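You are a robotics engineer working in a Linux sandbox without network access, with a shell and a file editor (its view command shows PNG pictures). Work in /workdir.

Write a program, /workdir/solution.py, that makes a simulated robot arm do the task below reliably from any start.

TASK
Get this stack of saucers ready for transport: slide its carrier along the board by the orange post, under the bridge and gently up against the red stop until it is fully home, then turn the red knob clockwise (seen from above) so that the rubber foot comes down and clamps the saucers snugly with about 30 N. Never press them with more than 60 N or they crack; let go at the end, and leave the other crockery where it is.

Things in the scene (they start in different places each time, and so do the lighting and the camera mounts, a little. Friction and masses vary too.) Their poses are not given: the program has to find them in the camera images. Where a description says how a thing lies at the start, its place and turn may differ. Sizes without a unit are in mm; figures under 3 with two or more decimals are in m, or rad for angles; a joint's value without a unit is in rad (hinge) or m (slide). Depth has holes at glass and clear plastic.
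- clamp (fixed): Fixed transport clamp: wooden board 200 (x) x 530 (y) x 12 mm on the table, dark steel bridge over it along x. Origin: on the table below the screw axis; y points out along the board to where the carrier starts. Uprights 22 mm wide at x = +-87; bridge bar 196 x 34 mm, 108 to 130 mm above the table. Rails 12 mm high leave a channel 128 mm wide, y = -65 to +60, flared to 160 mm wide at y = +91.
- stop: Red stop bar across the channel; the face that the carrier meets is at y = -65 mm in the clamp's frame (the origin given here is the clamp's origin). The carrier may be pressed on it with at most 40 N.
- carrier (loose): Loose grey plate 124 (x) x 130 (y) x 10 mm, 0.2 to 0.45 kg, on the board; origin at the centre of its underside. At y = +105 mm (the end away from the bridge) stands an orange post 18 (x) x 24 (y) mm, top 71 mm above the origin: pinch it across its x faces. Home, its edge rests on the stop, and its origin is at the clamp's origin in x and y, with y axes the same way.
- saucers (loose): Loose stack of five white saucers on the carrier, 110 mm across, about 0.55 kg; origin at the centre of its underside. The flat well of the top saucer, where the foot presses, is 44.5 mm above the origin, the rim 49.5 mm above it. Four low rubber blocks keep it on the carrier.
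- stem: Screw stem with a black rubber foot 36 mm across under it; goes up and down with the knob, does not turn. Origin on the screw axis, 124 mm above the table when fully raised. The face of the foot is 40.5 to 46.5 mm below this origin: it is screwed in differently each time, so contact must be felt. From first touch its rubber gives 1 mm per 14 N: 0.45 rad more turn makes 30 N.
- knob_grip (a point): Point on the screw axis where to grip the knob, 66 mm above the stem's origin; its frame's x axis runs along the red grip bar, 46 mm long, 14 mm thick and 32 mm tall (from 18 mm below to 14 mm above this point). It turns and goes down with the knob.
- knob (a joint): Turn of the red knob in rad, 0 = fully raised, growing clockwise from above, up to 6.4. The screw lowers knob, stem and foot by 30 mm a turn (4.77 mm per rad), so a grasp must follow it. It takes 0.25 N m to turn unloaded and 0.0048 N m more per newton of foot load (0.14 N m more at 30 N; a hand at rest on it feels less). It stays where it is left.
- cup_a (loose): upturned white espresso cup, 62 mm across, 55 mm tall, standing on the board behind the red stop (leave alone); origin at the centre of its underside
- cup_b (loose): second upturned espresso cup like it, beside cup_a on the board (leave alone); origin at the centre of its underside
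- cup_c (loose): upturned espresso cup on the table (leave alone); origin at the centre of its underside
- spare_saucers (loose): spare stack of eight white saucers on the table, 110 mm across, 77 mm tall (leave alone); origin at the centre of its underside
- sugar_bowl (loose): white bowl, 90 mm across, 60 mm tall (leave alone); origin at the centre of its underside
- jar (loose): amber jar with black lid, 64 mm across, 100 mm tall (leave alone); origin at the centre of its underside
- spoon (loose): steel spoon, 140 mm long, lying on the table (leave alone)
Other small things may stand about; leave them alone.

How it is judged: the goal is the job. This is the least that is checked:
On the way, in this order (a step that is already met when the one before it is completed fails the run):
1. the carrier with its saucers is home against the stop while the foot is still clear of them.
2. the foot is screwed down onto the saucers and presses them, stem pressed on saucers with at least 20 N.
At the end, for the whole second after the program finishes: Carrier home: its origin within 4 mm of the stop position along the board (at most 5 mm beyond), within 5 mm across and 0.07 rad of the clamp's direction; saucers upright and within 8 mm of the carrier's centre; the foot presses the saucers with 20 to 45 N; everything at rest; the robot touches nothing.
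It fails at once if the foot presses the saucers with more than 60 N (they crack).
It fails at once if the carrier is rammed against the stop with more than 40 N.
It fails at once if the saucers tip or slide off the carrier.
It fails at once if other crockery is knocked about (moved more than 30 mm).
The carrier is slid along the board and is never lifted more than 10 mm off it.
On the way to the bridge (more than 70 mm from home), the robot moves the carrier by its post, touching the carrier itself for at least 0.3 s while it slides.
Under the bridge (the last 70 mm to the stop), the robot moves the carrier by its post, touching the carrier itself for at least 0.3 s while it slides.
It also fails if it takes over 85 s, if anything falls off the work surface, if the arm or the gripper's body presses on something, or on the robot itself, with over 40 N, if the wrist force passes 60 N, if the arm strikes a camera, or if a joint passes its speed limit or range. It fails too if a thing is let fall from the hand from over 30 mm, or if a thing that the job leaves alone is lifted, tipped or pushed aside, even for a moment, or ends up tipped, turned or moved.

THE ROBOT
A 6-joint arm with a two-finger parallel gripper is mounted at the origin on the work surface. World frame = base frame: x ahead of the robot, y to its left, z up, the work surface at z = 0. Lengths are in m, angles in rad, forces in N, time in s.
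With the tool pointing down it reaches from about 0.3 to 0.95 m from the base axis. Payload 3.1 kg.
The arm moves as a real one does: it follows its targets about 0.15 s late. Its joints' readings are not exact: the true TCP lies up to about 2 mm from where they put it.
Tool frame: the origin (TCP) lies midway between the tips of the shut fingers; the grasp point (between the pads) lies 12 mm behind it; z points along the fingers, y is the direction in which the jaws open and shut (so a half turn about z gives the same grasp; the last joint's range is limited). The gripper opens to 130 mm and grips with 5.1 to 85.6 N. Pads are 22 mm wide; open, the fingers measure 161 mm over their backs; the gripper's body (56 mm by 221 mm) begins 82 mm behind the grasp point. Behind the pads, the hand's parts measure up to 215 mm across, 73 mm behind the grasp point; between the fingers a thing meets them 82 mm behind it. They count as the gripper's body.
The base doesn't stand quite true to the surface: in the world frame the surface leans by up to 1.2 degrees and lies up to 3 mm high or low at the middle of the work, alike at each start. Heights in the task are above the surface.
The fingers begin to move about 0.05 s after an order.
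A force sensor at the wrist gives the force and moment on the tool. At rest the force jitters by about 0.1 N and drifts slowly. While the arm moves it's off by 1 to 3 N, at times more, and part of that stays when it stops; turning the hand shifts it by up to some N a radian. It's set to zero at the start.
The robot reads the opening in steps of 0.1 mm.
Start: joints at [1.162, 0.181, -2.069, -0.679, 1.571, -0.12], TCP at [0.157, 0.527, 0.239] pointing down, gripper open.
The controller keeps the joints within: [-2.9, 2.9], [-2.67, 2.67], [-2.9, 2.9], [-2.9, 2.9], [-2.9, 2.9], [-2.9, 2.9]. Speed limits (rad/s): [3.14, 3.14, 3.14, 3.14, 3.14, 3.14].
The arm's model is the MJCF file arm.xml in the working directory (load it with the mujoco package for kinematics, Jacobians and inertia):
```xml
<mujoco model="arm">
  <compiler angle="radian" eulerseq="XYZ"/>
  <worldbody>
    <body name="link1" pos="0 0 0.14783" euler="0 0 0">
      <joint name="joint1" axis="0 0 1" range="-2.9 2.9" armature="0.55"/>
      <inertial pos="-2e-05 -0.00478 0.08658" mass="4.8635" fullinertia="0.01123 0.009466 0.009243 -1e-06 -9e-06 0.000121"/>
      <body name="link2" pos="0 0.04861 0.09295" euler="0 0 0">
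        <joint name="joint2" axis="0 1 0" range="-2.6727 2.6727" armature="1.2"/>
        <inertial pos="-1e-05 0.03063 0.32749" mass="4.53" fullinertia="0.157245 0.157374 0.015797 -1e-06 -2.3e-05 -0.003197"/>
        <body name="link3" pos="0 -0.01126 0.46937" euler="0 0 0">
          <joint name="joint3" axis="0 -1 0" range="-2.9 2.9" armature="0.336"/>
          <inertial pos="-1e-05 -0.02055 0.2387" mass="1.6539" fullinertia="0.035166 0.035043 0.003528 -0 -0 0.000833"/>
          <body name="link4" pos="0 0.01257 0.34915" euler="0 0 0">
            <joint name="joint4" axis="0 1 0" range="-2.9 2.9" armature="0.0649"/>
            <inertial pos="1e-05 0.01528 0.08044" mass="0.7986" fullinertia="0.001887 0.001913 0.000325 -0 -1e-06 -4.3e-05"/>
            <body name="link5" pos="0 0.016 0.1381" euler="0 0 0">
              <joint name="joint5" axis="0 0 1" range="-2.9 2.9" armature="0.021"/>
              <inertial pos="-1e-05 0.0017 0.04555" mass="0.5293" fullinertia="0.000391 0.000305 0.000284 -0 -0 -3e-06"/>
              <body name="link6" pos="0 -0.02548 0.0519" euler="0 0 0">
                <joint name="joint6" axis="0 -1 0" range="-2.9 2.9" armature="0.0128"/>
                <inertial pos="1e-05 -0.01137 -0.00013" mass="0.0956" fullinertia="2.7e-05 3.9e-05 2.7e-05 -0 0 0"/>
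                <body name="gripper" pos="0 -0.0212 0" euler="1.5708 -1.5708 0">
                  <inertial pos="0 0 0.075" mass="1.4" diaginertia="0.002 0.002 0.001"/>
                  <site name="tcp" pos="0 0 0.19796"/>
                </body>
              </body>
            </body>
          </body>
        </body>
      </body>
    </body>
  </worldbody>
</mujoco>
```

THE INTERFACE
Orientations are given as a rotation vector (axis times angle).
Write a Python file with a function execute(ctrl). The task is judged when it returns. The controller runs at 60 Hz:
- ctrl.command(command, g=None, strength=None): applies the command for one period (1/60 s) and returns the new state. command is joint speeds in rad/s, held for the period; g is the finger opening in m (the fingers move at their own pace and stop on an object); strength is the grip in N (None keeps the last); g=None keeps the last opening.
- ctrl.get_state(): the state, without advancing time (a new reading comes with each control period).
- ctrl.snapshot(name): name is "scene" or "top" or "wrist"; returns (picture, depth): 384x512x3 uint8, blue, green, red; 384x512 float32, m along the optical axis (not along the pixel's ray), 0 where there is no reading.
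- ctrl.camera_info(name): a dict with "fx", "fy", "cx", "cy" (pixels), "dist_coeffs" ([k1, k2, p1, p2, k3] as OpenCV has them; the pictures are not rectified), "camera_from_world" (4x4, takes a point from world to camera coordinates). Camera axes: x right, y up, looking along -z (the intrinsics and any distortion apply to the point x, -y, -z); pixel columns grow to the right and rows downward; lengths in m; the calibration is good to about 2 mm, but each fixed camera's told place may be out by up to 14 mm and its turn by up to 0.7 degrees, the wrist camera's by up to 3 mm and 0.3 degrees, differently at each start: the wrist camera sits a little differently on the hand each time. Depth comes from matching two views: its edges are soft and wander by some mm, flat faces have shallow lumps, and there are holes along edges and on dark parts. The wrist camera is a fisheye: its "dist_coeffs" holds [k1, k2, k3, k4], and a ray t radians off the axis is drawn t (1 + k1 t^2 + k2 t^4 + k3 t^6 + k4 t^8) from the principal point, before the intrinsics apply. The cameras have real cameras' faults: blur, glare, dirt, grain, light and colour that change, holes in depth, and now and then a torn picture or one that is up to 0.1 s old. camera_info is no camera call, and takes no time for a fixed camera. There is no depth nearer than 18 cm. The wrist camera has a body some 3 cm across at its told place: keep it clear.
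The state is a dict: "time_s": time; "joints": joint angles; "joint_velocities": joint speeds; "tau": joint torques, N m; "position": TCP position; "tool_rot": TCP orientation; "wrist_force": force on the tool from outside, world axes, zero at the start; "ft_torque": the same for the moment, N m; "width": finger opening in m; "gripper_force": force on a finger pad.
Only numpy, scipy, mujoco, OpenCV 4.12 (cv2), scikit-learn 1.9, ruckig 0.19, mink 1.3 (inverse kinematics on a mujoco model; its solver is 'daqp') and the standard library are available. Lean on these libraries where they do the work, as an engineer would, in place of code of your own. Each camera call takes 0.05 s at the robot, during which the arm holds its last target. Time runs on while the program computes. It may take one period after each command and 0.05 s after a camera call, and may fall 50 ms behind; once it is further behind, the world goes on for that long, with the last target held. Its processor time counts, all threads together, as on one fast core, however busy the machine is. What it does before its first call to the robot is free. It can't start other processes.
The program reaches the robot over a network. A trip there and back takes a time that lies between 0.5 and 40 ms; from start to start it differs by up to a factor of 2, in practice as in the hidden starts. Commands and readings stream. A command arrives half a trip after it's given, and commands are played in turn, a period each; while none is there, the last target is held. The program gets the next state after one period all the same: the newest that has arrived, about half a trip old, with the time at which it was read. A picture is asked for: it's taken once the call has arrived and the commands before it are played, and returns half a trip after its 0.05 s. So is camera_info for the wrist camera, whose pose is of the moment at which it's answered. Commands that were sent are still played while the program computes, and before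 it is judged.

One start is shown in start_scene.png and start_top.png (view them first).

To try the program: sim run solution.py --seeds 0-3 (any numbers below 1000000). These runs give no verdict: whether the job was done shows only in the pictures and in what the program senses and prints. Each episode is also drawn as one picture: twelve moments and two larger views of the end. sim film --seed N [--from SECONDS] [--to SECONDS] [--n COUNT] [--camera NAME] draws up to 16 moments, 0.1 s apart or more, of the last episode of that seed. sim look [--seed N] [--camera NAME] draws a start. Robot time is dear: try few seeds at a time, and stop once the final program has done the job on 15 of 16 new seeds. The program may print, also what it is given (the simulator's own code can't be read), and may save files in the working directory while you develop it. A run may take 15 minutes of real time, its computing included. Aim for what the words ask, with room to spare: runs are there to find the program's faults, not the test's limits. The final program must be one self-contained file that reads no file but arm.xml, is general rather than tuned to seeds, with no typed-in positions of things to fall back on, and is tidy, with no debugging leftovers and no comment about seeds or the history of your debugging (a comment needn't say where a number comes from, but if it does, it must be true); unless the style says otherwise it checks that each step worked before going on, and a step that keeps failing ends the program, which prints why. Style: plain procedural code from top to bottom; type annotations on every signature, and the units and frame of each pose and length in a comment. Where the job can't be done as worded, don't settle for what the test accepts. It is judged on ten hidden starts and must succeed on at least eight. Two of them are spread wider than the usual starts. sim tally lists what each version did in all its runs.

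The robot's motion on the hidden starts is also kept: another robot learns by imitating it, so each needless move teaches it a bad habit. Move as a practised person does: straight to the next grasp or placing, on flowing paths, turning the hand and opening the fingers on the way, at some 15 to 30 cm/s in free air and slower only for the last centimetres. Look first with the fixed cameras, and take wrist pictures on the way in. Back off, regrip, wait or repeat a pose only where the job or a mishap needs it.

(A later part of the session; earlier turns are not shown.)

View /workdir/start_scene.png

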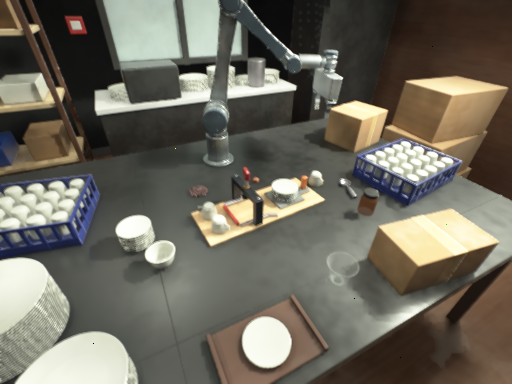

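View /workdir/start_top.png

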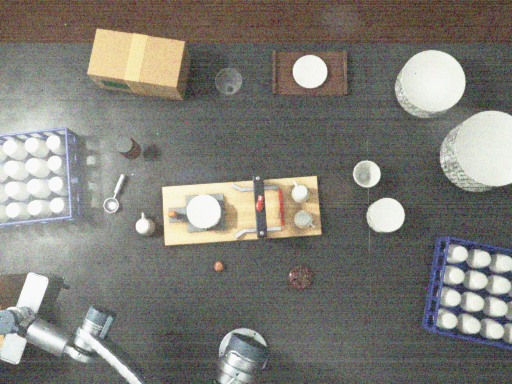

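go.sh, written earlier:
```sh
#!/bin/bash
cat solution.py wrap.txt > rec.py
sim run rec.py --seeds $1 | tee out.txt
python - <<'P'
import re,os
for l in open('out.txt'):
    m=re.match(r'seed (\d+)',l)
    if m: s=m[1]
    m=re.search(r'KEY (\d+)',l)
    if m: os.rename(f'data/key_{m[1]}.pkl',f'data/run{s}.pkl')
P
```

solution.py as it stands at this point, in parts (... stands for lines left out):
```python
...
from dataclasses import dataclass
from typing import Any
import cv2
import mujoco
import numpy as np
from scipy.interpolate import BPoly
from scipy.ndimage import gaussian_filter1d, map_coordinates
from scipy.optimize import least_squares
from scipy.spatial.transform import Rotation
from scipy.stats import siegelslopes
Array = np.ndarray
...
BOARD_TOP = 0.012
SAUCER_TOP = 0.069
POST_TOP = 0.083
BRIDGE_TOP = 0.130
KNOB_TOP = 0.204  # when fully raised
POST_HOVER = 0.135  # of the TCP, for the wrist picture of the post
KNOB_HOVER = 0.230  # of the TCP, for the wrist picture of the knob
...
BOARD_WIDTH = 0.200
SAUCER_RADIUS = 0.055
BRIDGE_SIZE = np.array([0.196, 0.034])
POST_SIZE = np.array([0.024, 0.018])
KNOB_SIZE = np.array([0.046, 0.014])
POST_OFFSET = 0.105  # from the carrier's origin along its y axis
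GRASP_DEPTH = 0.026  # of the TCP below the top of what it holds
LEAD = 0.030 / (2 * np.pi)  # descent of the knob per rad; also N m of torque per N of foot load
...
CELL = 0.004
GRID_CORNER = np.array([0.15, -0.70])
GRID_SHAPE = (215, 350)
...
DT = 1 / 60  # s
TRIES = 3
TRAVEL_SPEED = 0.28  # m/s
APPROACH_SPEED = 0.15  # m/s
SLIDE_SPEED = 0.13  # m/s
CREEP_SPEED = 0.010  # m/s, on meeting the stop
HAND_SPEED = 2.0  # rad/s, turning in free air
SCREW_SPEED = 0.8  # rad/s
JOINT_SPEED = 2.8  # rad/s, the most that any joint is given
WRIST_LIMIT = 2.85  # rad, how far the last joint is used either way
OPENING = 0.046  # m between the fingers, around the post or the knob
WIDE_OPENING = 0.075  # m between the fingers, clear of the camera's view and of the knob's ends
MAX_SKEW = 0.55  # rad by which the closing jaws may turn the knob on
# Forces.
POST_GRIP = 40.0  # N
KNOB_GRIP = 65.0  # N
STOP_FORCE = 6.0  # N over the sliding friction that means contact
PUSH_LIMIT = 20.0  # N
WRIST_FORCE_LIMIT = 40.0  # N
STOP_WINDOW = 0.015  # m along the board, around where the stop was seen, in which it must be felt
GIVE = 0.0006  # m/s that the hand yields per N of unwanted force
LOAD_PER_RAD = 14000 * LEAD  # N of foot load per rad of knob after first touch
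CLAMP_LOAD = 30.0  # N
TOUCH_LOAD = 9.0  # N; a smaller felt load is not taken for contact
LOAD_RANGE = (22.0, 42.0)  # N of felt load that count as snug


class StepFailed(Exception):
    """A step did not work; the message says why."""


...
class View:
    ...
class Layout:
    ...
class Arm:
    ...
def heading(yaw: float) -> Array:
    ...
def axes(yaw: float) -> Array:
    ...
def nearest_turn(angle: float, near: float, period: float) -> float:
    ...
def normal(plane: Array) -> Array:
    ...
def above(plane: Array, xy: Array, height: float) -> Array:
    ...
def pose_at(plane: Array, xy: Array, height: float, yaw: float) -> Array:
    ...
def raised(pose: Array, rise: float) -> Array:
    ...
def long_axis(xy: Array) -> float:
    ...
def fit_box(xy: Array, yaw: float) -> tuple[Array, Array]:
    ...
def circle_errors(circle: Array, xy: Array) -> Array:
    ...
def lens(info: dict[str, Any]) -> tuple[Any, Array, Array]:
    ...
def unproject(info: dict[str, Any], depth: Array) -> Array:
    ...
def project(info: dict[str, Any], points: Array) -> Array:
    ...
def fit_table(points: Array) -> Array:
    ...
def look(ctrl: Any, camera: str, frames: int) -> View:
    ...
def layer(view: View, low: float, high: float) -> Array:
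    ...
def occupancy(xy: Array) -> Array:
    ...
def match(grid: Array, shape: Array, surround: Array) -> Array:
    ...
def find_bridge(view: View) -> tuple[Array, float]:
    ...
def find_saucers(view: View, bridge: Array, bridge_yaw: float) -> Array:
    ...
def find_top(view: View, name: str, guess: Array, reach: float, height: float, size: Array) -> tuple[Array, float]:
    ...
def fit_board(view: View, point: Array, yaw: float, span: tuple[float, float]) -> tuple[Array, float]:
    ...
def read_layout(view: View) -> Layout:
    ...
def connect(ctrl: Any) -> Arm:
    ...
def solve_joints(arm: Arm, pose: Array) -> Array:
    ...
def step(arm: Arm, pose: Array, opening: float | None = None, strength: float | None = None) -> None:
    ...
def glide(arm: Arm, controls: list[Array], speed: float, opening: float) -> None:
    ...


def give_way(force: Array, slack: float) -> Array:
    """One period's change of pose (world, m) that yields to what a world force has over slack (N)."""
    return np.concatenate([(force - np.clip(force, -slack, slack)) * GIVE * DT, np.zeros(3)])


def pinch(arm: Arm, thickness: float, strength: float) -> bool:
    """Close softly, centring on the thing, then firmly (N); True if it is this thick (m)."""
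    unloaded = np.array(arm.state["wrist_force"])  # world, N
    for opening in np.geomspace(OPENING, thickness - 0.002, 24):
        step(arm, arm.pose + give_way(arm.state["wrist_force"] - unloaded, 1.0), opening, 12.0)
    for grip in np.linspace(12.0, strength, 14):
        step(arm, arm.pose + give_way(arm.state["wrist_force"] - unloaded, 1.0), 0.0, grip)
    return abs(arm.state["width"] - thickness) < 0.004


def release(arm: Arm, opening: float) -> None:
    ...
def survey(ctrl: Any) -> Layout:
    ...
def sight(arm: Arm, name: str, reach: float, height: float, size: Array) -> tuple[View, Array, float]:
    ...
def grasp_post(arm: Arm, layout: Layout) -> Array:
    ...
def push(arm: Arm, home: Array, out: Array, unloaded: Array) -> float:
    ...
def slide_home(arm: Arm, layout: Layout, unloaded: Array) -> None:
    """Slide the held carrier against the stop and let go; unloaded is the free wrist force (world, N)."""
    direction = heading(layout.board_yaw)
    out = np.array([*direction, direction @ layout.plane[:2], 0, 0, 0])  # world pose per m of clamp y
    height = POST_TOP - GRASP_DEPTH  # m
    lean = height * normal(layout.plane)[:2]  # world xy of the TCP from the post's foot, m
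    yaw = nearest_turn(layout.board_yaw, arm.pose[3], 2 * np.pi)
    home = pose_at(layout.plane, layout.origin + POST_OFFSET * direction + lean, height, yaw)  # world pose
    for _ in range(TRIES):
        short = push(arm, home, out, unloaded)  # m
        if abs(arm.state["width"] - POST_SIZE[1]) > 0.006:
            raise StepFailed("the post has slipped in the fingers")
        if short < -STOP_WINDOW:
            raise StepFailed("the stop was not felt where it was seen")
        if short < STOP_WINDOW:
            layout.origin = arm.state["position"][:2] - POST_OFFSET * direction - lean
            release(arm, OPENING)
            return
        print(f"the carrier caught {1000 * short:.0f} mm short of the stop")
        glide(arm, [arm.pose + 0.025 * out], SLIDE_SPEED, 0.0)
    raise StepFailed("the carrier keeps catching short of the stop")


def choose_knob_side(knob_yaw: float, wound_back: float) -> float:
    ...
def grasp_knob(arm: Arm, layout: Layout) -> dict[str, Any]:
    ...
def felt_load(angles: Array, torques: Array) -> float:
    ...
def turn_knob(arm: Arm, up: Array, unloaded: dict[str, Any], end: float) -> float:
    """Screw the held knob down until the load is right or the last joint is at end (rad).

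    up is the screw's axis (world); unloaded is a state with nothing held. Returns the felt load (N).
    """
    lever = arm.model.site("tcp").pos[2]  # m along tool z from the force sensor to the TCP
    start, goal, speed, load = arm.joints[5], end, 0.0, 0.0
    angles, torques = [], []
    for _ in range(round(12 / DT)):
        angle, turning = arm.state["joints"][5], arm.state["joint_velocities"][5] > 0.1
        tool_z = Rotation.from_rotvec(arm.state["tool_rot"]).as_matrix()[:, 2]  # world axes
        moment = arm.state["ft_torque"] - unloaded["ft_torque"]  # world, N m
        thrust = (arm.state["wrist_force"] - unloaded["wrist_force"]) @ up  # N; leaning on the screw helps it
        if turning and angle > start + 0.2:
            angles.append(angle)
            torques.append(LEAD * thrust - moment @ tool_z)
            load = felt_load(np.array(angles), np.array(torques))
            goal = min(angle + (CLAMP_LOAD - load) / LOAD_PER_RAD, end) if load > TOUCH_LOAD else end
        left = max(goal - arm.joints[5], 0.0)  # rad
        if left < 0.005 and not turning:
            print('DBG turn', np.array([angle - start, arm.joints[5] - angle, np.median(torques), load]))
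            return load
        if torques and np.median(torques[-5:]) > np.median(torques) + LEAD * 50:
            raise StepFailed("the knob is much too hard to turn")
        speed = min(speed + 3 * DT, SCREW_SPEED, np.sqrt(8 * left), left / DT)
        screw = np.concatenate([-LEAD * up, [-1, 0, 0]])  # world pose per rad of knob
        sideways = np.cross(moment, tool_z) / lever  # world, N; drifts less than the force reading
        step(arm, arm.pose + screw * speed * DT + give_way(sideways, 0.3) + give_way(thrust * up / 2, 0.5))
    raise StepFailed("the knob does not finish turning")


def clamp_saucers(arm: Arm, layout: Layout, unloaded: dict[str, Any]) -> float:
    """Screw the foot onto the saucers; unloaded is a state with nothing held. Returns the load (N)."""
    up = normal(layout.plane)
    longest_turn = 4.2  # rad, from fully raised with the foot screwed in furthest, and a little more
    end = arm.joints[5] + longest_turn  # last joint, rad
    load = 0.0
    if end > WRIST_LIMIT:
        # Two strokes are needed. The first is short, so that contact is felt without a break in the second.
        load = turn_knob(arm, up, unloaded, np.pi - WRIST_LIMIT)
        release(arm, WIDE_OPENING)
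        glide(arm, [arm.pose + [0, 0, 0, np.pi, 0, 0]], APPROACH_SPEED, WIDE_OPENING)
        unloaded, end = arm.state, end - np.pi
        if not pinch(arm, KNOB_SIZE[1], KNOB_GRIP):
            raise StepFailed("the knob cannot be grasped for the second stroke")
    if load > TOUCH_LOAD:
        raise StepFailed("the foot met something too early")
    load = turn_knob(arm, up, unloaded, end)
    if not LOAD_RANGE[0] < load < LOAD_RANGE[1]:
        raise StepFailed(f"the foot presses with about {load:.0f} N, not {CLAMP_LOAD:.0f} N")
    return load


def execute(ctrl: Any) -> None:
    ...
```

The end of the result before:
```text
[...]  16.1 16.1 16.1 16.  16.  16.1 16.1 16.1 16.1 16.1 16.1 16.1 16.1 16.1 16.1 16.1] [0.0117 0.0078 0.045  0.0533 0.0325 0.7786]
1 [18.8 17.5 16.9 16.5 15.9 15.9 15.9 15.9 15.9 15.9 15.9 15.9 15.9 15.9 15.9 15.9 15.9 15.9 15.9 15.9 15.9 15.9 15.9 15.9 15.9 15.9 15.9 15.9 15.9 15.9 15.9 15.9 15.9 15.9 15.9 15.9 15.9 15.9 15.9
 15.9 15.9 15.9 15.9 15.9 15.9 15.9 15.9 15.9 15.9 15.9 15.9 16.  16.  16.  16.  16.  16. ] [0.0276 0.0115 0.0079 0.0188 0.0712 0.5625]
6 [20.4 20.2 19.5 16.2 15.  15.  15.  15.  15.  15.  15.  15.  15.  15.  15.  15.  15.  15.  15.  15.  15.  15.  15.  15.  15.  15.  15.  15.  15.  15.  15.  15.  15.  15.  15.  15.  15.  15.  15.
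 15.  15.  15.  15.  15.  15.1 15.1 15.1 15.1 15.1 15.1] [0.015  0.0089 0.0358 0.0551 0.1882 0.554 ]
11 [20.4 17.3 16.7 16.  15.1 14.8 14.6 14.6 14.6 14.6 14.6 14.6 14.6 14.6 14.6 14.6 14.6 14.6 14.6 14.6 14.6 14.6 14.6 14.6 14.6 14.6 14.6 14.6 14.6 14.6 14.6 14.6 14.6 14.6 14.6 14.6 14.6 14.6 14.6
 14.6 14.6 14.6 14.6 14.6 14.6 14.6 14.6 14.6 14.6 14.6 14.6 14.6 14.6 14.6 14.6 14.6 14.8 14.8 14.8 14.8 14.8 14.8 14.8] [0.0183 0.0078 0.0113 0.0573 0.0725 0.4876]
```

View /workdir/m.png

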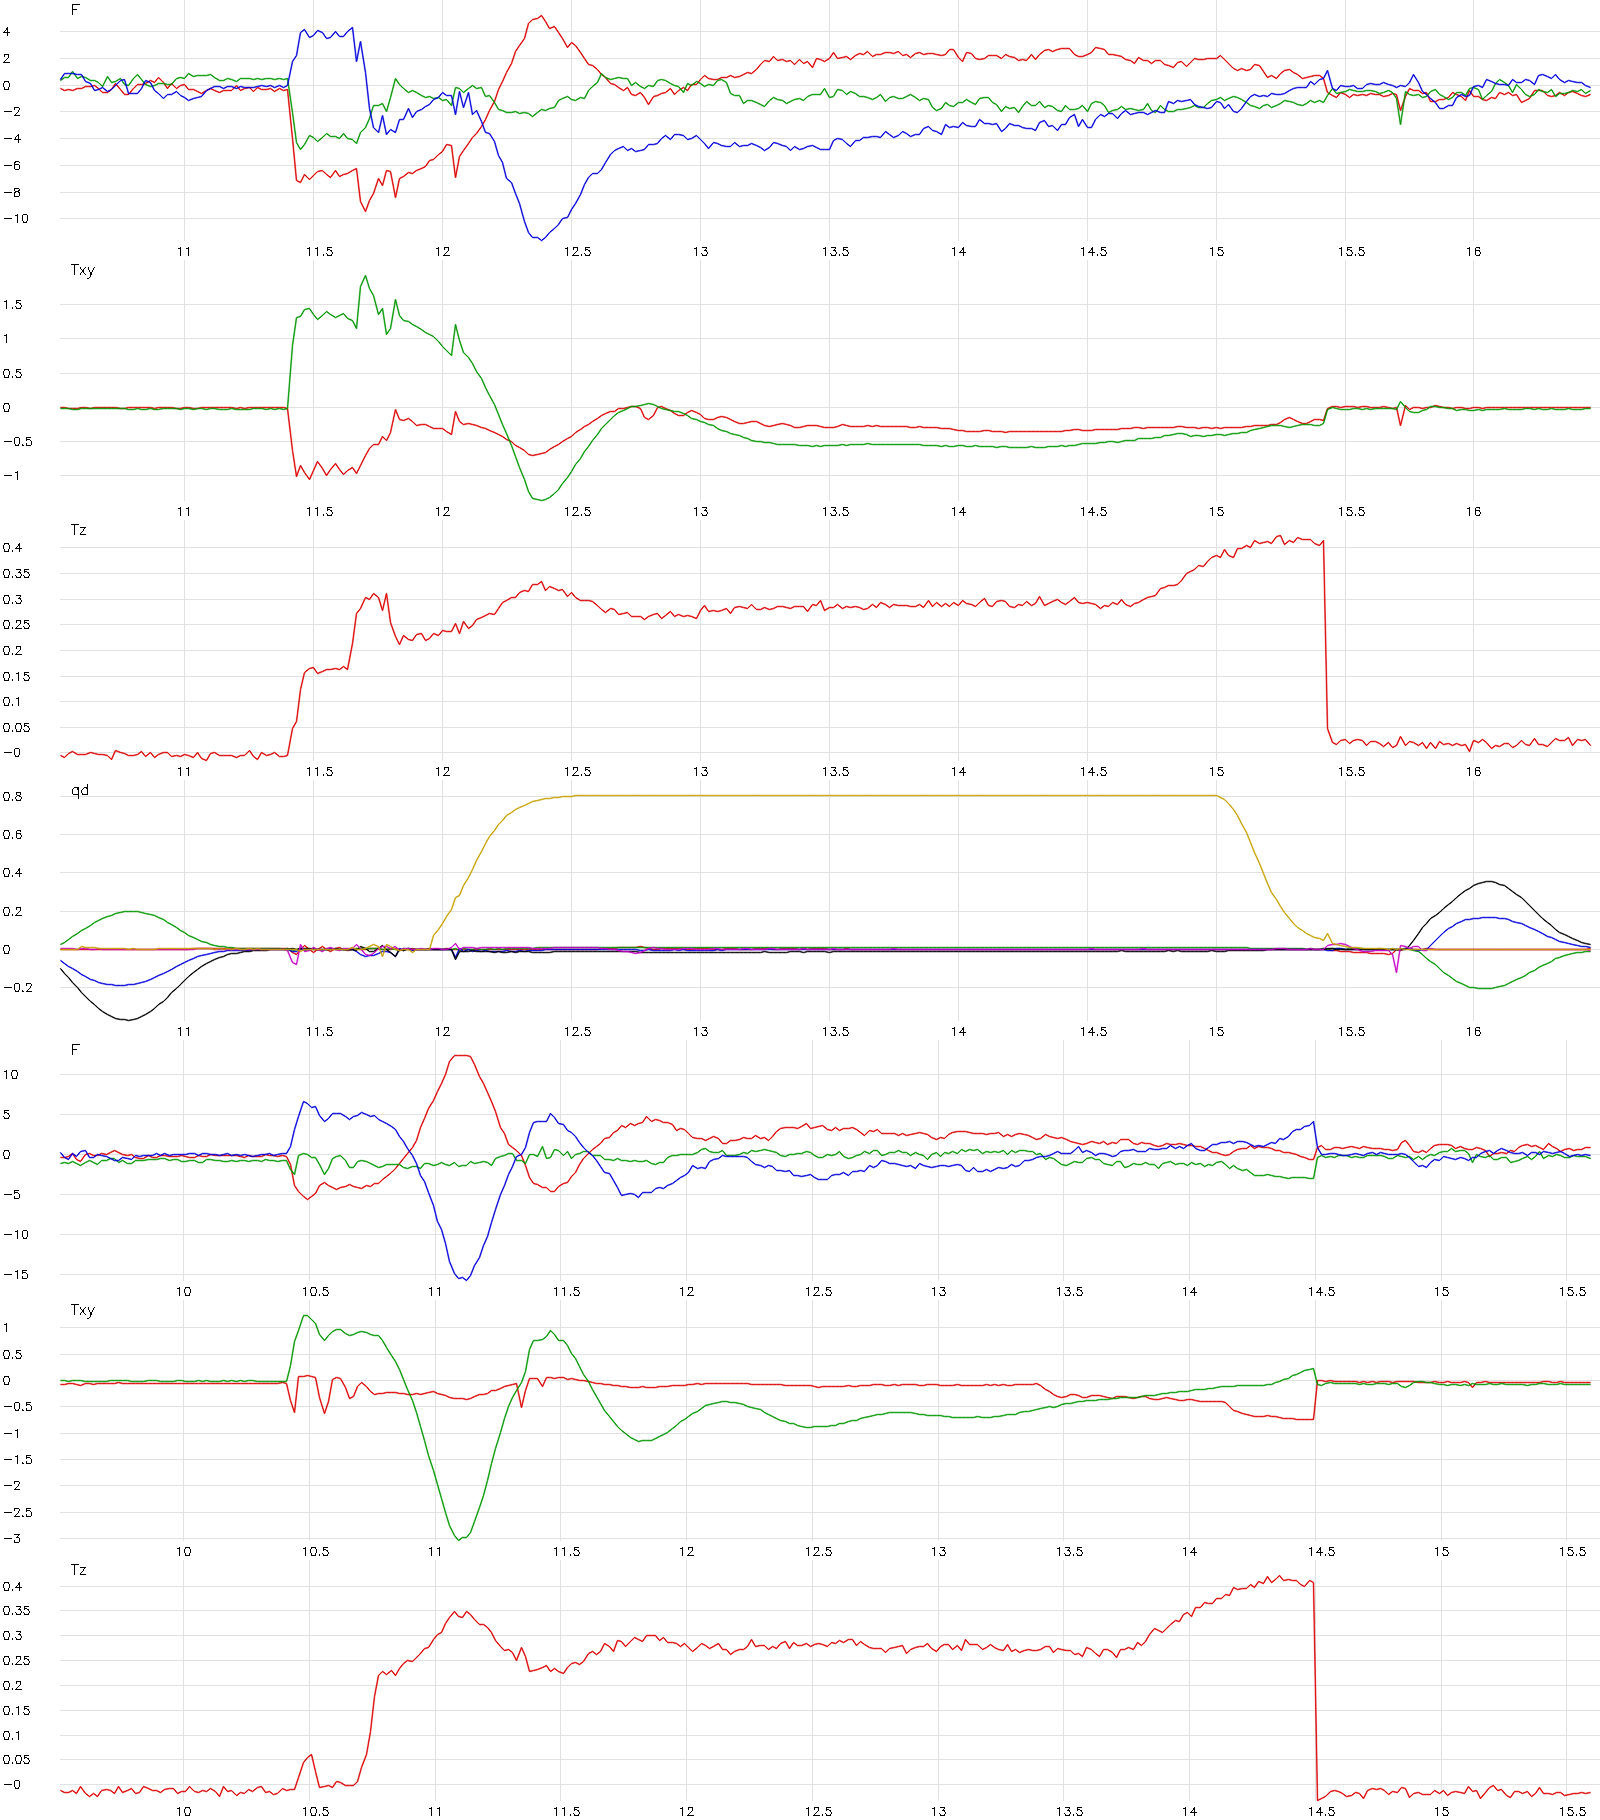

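```bash
cd /workdir; python - <<'E'
s=open('solution.py').read()
def rep(a,b):
    global s
    assert s.count(a)==1,a
    s=s.replace(a,b)
rep("GIVE = 0.0006  # m/s that the hand yields per N of unwanted force\n","GIVE = 0.0004  # m/s that the hand yields per N of unwanted force\nGIVE_SPEED = 0.004  # m/s, the fastest that it yields along a world axis\n")
rep('''    return np.concatenate([(force - np.clip(force, -slack, slack)) * GIVE * DT, np.zeros(3)])
''','''    excess = force - np.clip(force, -slack, slack)
    return np.concatenate([np.clip(GIVE * excess, -GIVE_SPEED, GIVE_SPEED) * DT, np.zeros(3)])
''')
rep('''    return abs(arm.state["width"] - thickness) < 0.004
''','''    return holds(arm, thickness)
''')
rep('''def pinch(''','''def holds(arm: Arm, thickness: float) -> bool:
    """Whether the fingers are shut on a thing this thick (m), which may sit a little askew."""
    return -0.003 < arm.state["width"] - thickness < 0.006


def pinch(''')
rep('''abs(arm.state["width"] - POST_SIZE[1]) > 0.006''','not holds(arm, POST_SIZE[1])')
rep("LOAD_PER_RAD, end) if","LOAD_PER_RAD, WRIST_LIMIT) if")
rep("until the load is right or the last joint is at end (rad).","until the load is right or, with no contact, the last joint is at end (rad).")
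rep("np.median(torques) + LEAD * 50","TORQUE_LIMIT")
rep("LOAD_RANGE = (","TORQUE_LIMIT = 0.25 + 55 * LEAD  # N m: the unloaded torque and 55 N of foot load\nLOAD_RANGE = (")
a=s.index("    load = 0.0\n    if end > WRIST");b=s.index("    if not LOAD_RANGE")
s=s[:a]+'''    # If that takes two strokes, the first is short, so that contact is felt without a break in the second.
    two_strokes = end > WRIST_LIMIT
    load = turn_knob(arm, up, unloaded, np.pi - WRIST_LIMIT if two_strokes else end)
    if two_strokes and load <= TOUCH_LOAD:
        release(arm, WIDE_OPENING)
        glide(arm, [arm.pose + [0, 0, 0, np.pi, 0, 0]], APPROACH_SPEED, WIDE_OPENING)
        unloaded = arm.state
        if not pinch(arm, KNOB_SIZE[1], KNOB_GRIP):
            raise StepFailed("the knob cannot be grasped for the second stroke")
        load = turn_knob(arm, up, unloaded, end - np.pi)
'''+s[b:]
open('dbg.py','w').write(s)
open('solution.py','w').write(''.join(l for l in s.splitlines(True) if 'DBG' not in l))
inj='''
MAX_SKEW=0.0
_sh=slide_home
def slide_home(arm,layout,u):
    layout.origin=layout.origin+.006*heading(layout.board_yaw+np.pi/2); layout.board_yaw-=.015
    _sh(arm,layout,u)
_p=pinch;_n=[0]
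def pinch(*a):
    _n[0]+=1; return _p(*a) and _n[0] not in (1,3)
_l=look;_m=[0]
def look(c,n,f):
    _m[0]+=1
    if _m[0] in (2,3): raise StepFailed('injected')
    return _l(c,n,f)
'''
open('inj.py','w').write(s+inj)
E
sed -i 's/cat solution.py/cat ${2:-solution.py}/' go.sh; ./go.sh 7 inj.py; ./go.sh 5 dbg.py; python chk.py 7 5; python pl.py 5; cp m.png m5.png; python pl.py 7; python -c "
import cv2,numpy as np
a=cv2.imread('m.png');b=cv2.imread('m5.png');cv2.imwrite('m.png',np.vstack([a[:260],a[520:1040],b[:260],b[520:780],b[1300:]]))"
```

View /workdir/m.png

```text
seed 7: ran (29.92 s, 0.37 s of it while the program computed)
  peaks (forces smoothed over 0.04 s; joint_speed as a share of its limit): {'wrist_N': 11.21, 'joint_speed': 0.64}
  printed:
    wrist camera: injected
    wrist camera: injected
    DBG post [ 0.0001 -0.0016] board [-0.0037 -0.    ] [0.0236 0.0167] cyaw -0.036 [-0.0147 -0.005   0.0125]
    the fingers missed the post
    DBG post [0.001  0.0009] board [-0.0012 -0.    ] [0.0237 0.0152] cyaw -0.036 [-0.0148 -0.0046  0.0126]
    DBG stop -0.0035 [8.999  2.0413] [0.0025 0.     0.0002]
    DBG knob [ 0.0045 -0.0002] [0.0435 0.013 ] top,dyaw,skew,start [0.202  0.0659 0.     0.4304]
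    the fingers missed the knob
    DBG knob [ 0.0041 -0.0001] [0.0433 0.0127] top,dyaw,skew,start [0.202  0.0603 0.     0.436 ]
    DBG turn [0.3088 0.0088 0.248  0.    ]
    DBG turn [ 2.525   0.0083  0.2697 29.7461]
    done: the carrier is home and the foot presses with about 30 N
    KEY 522249
seed 7 drawn, picture: /workdir/pics/film_21_7.png
1 run
seed 5: ran (17.04 s, 0.21 s of it while the program computed)
  peaks (forces smoothed over 0.04 s; joint_speed as a share of its limit): {'wrist_N': 12.93, 'joint_speed': 0.75}
  printed:
    DBG post [-0.0009  0.0035] board [ 0.0006 -0.0001] [0.0237 0.016 ] cyaw -0.084 [-0.0194  0.0057  0.0105]
    DBG stop -0.0012 [9.9561 2.9126] [0.0001 0.     0.0014]
    DBG knob [-0.002  -0.0017] [0.043  0.0125] top,dyaw,skew,start [ 0.2024 -0.1452  0.      0.2926]
    DBG turn [ 2.7096  0.0072  0.2806 29.7461]
    done: the carrier is home and the foot presses with about 30 N
    KEY 479176
seed 5 drawn, picture: /workdir/pics/film_22_5.png
1 run
7 past corner 0.440 rad = 29.4 N, slope 0.329, by torque 30.3 N post-knob 104.3 mm knobtop 188.5 | slide peak 12.1, knob width 13.8, q6 2.851
5 past corner 0.425 rad = 28.4 N, slope 0.353, by torque 31.4 N post-knob 104.2 mm knobtop 189.4 | slide peak 12.0, knob width 13.8, q6 2.850
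```

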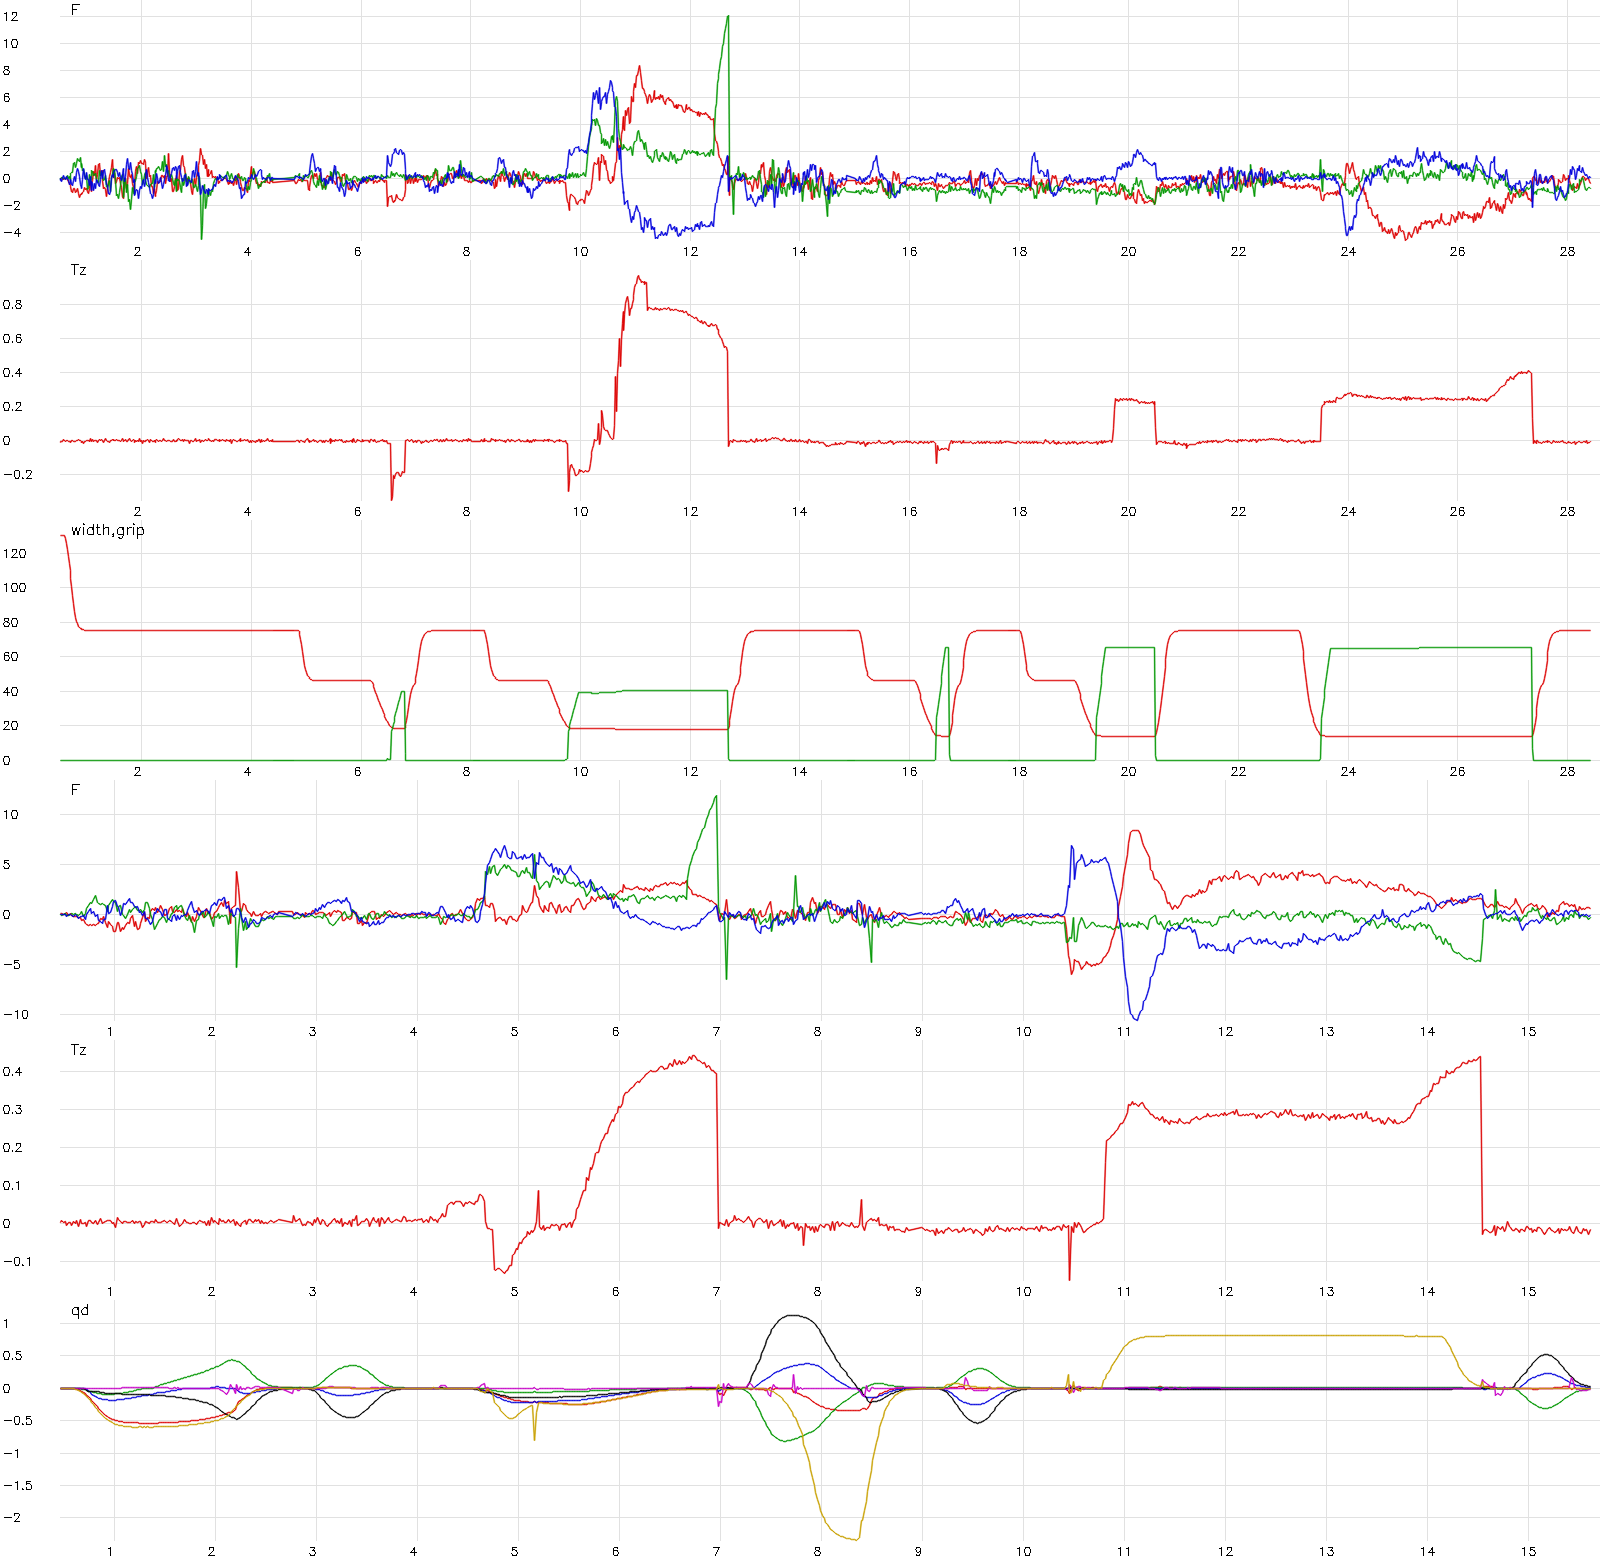

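```bash
cd /workdir; grep -n -i "dbg\|seed" solution.py; awk 'length>120' solution.py; sim run solution.py --seeds 100-107
```

```text
seed 100: ran (18.28 s, 0.23 s of it while the program computed)
  peaks (forces smoothed over 0.04 s; joint_speed as a share of its limit): {'wrist_N': 11.53, 'joint_speed': 0.72}
  printed:
    done: the carrier is home and the foot presses with about 30 N
seed 101: ran (18.04 s, 0.23 s of it while the program computed)
  peaks (forces smoothed over 0.04 s; joint_speed as a share of its limit): {'wrist_N': 10.38, 'joint_speed': 0.7}
  printed:
    done: the carrier is home and the foot presses with about 30 N
seed 102: ran (18.47 s, 0.23 s of it while the program computed)
  peaks (forces smoothed over 0.04 s; joint_speed as a share of its limit): {'wrist_N': 10.36, 'joint_speed': 0.75}
  printed:
    done: the carrier is home and the foot presses with about 29 N
seed 103: ran (16.71 s, 0.24 s of it while the program computed)
  peaks (forces smoothed over 0.04 s; joint_speed as a share of its limit): {'wrist_N': 10.87, 'joint_speed': 0.71}
  printed:
    done: the carrier is home and the foot presses with about 29 N
seed 104: ran (17.8 s, 0.24 s of it while the program computed)
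  peaks (forces smoothed over 0.04 s; joint_speed as a share of its limit): {'wrist_N': 11.1, 'joint_speed': 0.74}
  printed:
    done: the carrier is home and the foot presses with about 30 N
seed 105: ran (18.22 s, 0.23 s of it while the program computed)
  peaks (forces smoothed over 0.04 s; joint_speed as a share of its limit): {'wrist_N': 16.43, 'joint_speed': 0.73}
  printed:
    done: the carrier is home and the foot presses with about 29 N
seed 106: ran (18.38 s, 0.27 s of it while the program computed)
  peaks (forces smoothed over 0.04 s; joint_speed as a share of its limit): {'wrist_N': 9.79, 'joint_speed': 0.74}
  printed:
    done: the carrier is home and the foot presses with about 29 N
seed 107: ran (17.71 s, 0.23 s of it while the program computed)
  peaks (forces smoothed over 0.04 s; joint_speed as a share of its limit): {'wrist_N': 17.76, 'joint_speed': 0.63}
  printed:
    done: the carrier is home and the foot presses with about 30 N
seed 100 drawn, picture: /workdir/pics/film_30_100.png
seed 101 drawn, picture: /workdir/pics/film_30_101.png
seed 102 drawn, picture: /workdir/pics/film_30_102.png
seed 103 drawn, picture: /workdir/pics/film_30_103.png
seed 104 drawn, picture: /workdir/pics/film_30_104.png
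seed 105 drawn, picture: /workdir/pics/film_30_105.png
seed 106 drawn, picture: /workdir/pics/film_30_106.png
seed 107 drawn, picture: /workdir/pics/film_30_107.png
8 run
```

```bash
cd /workdir; sim run solution.py --seeds 108-115 | grep -v drawn; python -c "
import cv2,glob,numpy as np
im=[cv2.resize(cv2.imread(glob.glob(f'pics/film_*_{s}.png')[0])[805:955,180:400],None,fx=2,fy=2,interpolation=cv2.INTER_CUBIC) for s in range(100,116)]
cv2.imwrite('m.png',np.vstack([np.hstack(im[i:i+4]) for i in range(0,16,4)]))"; sim film --seed 107 --from 2.5 --to 17 --n 16 --camera wrist; sim tally
```

View /workdir/m.png

```text
seed 108: ran (18.06 s, 0.22 s of it while the program computed)
  peaks (forces smoothed over 0.04 s; joint_speed as a share of its limit): {'wrist_N': 10.97, 'joint_speed': 0.69}
  printed:
    done: the carrier is home and the foot presses with about 30 N
seed 109: ran (18.72 s, 0.23 s of it while the program computed)
  peaks (forces smoothed over 0.04 s; joint_speed as a share of its limit): {'wrist_N': 17.78, 'joint_speed': 0.71}
  printed:
    done: the carrier is home and the foot presses with about 29 N
seed 110: ran (17.17 s, 0.22 s of it while the program computed)
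  peaks (forces smoothed over 0.04 s; joint_speed as a share of its limit): {'wrist_N': 11.25, 'joint_speed': 0.69}
  printed:
    done: the carrier is home and the foot presses with about 29 N
seed 111: ran (17.87 s, 0.23 s of it while the program computed)
  peaks (forces smoothed over 0.04 s; joint_speed as a share of its limit): {'wrist_N': 11.38, 'joint_speed': 0.73}
  printed:
    done: the carrier is home and the foot presses with about 29 N
seed 112: ran (17.15 s, 0.23 s of it while the program computed)
  peaks (forces smoothed over 0.04 s; joint_speed as a share of its limit): {'wrist_N': 11.81, 'joint_speed': 0.74}
  printed:
    done: the carrier is home and the foot presses with about 29 N
seed 113: ran (22.78 s, 0.21 s of it while the program computed)
  peaks (forces smoothed over 0.04 s; joint_speed as a share of its limit): {'wrist_N': 12.54, 'joint_speed': 0.64}
  printed:
    done: the carrier is home and the foot presses with about 30 N
seed 114: ran (21.62 s, 0.21 s of it while the program computed)
  peaks (forces smoothed over 0.04 s; joint_speed as a share of its limit): {'wrist_N': 11.69, 'joint_speed': 0.64}
  printed:
    done: the carrier is home and the foot presses with about 30 N
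seed 115: ran (17.62 s, 0.23 s of it while the program computed)
  peaks (forces smoothed over 0.04 s; joint_speed as a share of its limit): {'wrist_N': 11.55, 'joint_speed': 0.7}
  printed:
    done: the carrier is home and the foot presses with about 29 N
8 run
picture: /workdir/pics/part_0_107.png
version 1, grab.py: 12 runs, on seeds 0-11; peak wrist force 0 N, highest fall 0 mm, largest shift of a thing to be left alone 0 mm
version 2, rec.py: 1 runs, on seeds 0; peak wrist force 22 N, highest fall 0 mm, largest shift of a thing to be left alone 0 mm
version 3, rec.py: 3 runs, on seeds 1,9,11; peak wrist force 15 N, highest fall 0 mm, largest shift of a thing to be left alone 0 mm
version 4, rec.py: 4 runs, on seeds 2,5-6,9; peak wrist force 19 N, highest fall 0 mm, largest shift of a thing to be left alone 0 mm
version 5, rec.py: 1 runs, on seeds 7; peak wrist force 11 N, highest fall 0 mm, largest shift of a thing to be left alone 0 mm
version 6, rec.py: 1 runs, on seeds 5; peak wrist force 13 N, highest fall 0 mm, largest shift of a thing to be left alone 0 mm
version 7, solution.py as it stands: 16 runs, on seeds 100-115; peak wrist force 18 N, highest fall 0 mm, largest shift of a thing to be left alone 0 mm
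```

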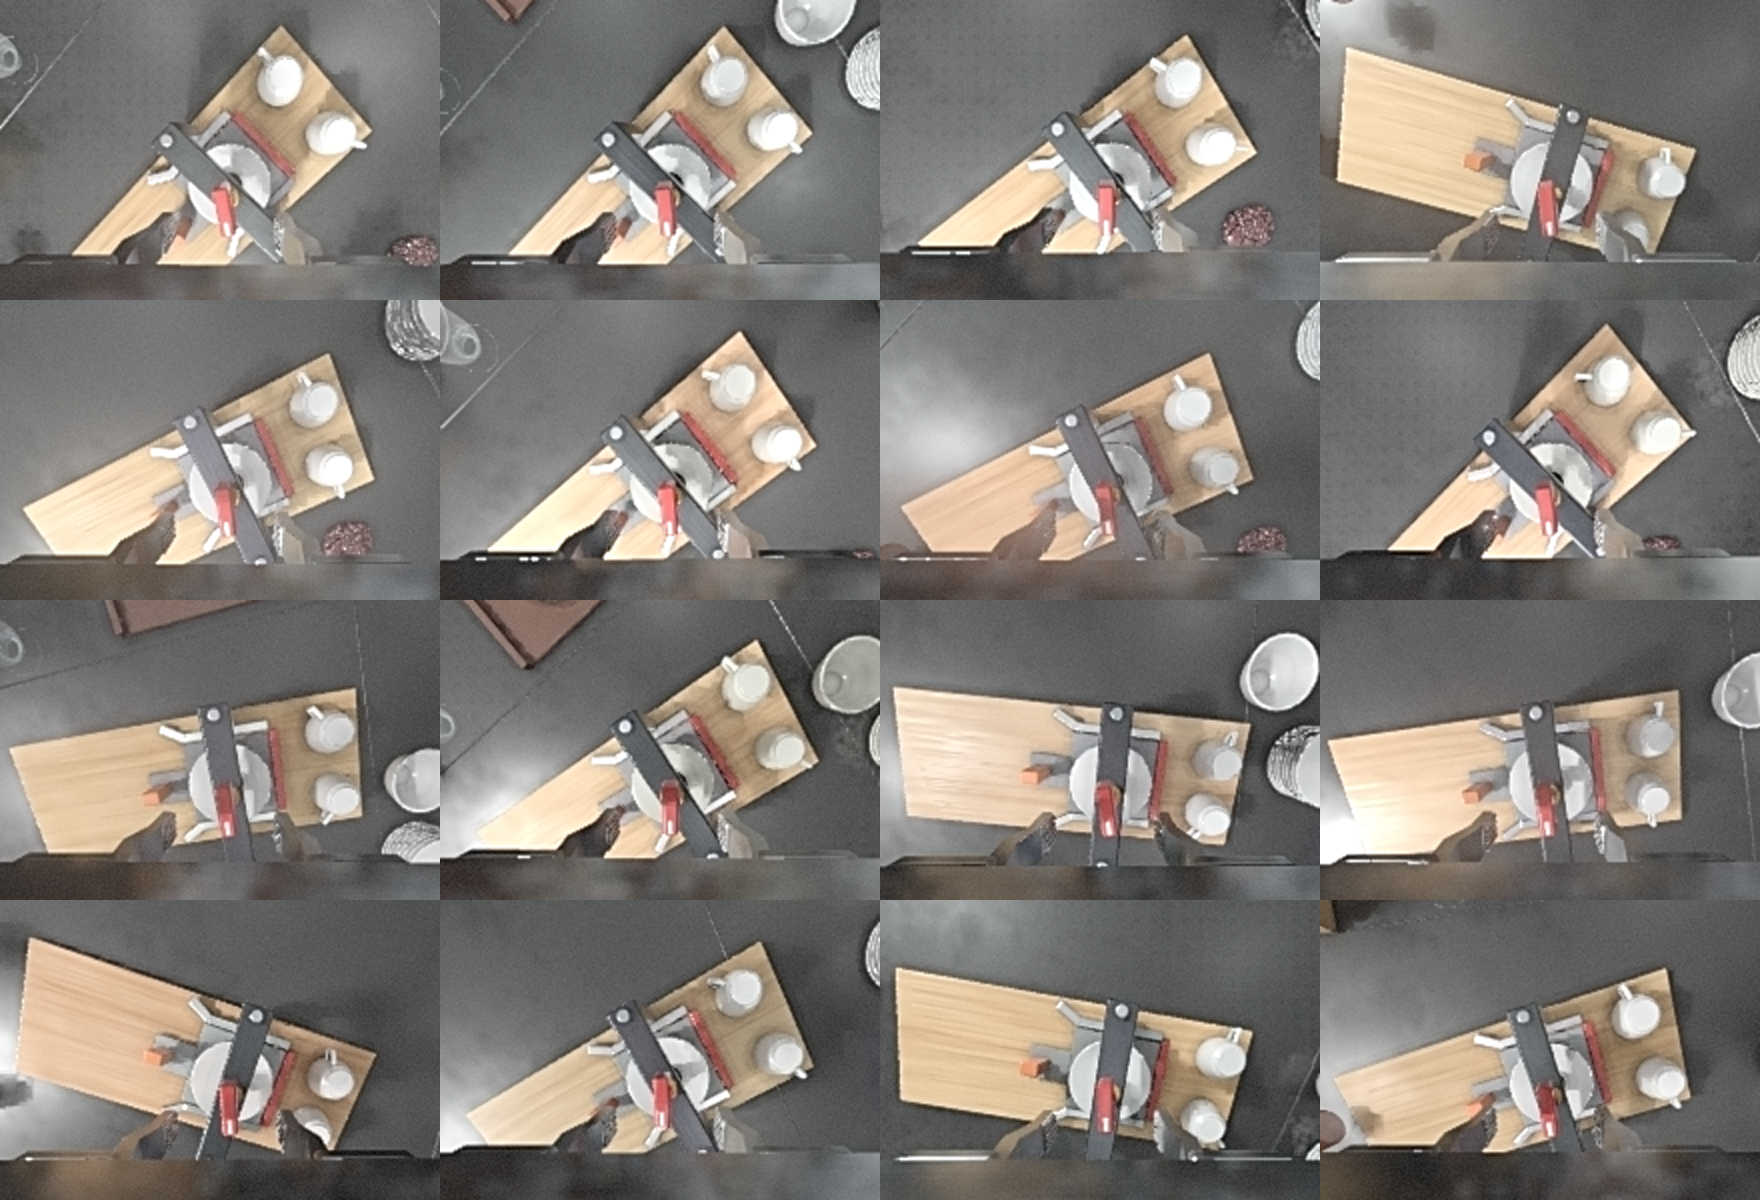

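```bash
cd /workdir; cp $(sim film --seed 113 --from 8 --to 22 --n 16 --camera wrist | awk '{print $2}') m.png; mkdir -p dev; mv grab.py v.py per.py t1.py t2.py t3.py pl.py chk.py dbg.py inj.py rec.py wrap.txt go.sh out.txt m5.png w.png data dev/; ls
```

View /workdir/m.png

```text
arm.xml
dev
m.png
pics
solution.py
start_scene.png
start_top.png
```

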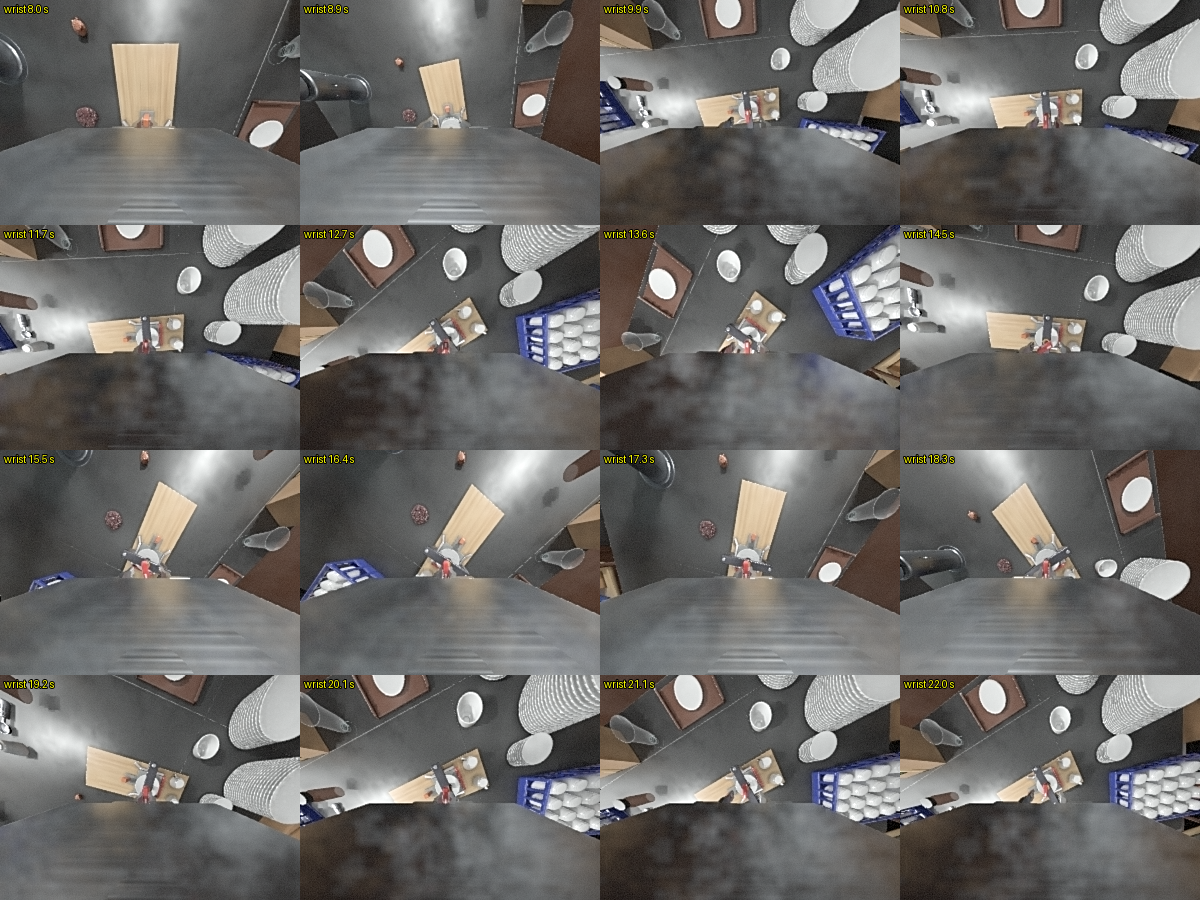

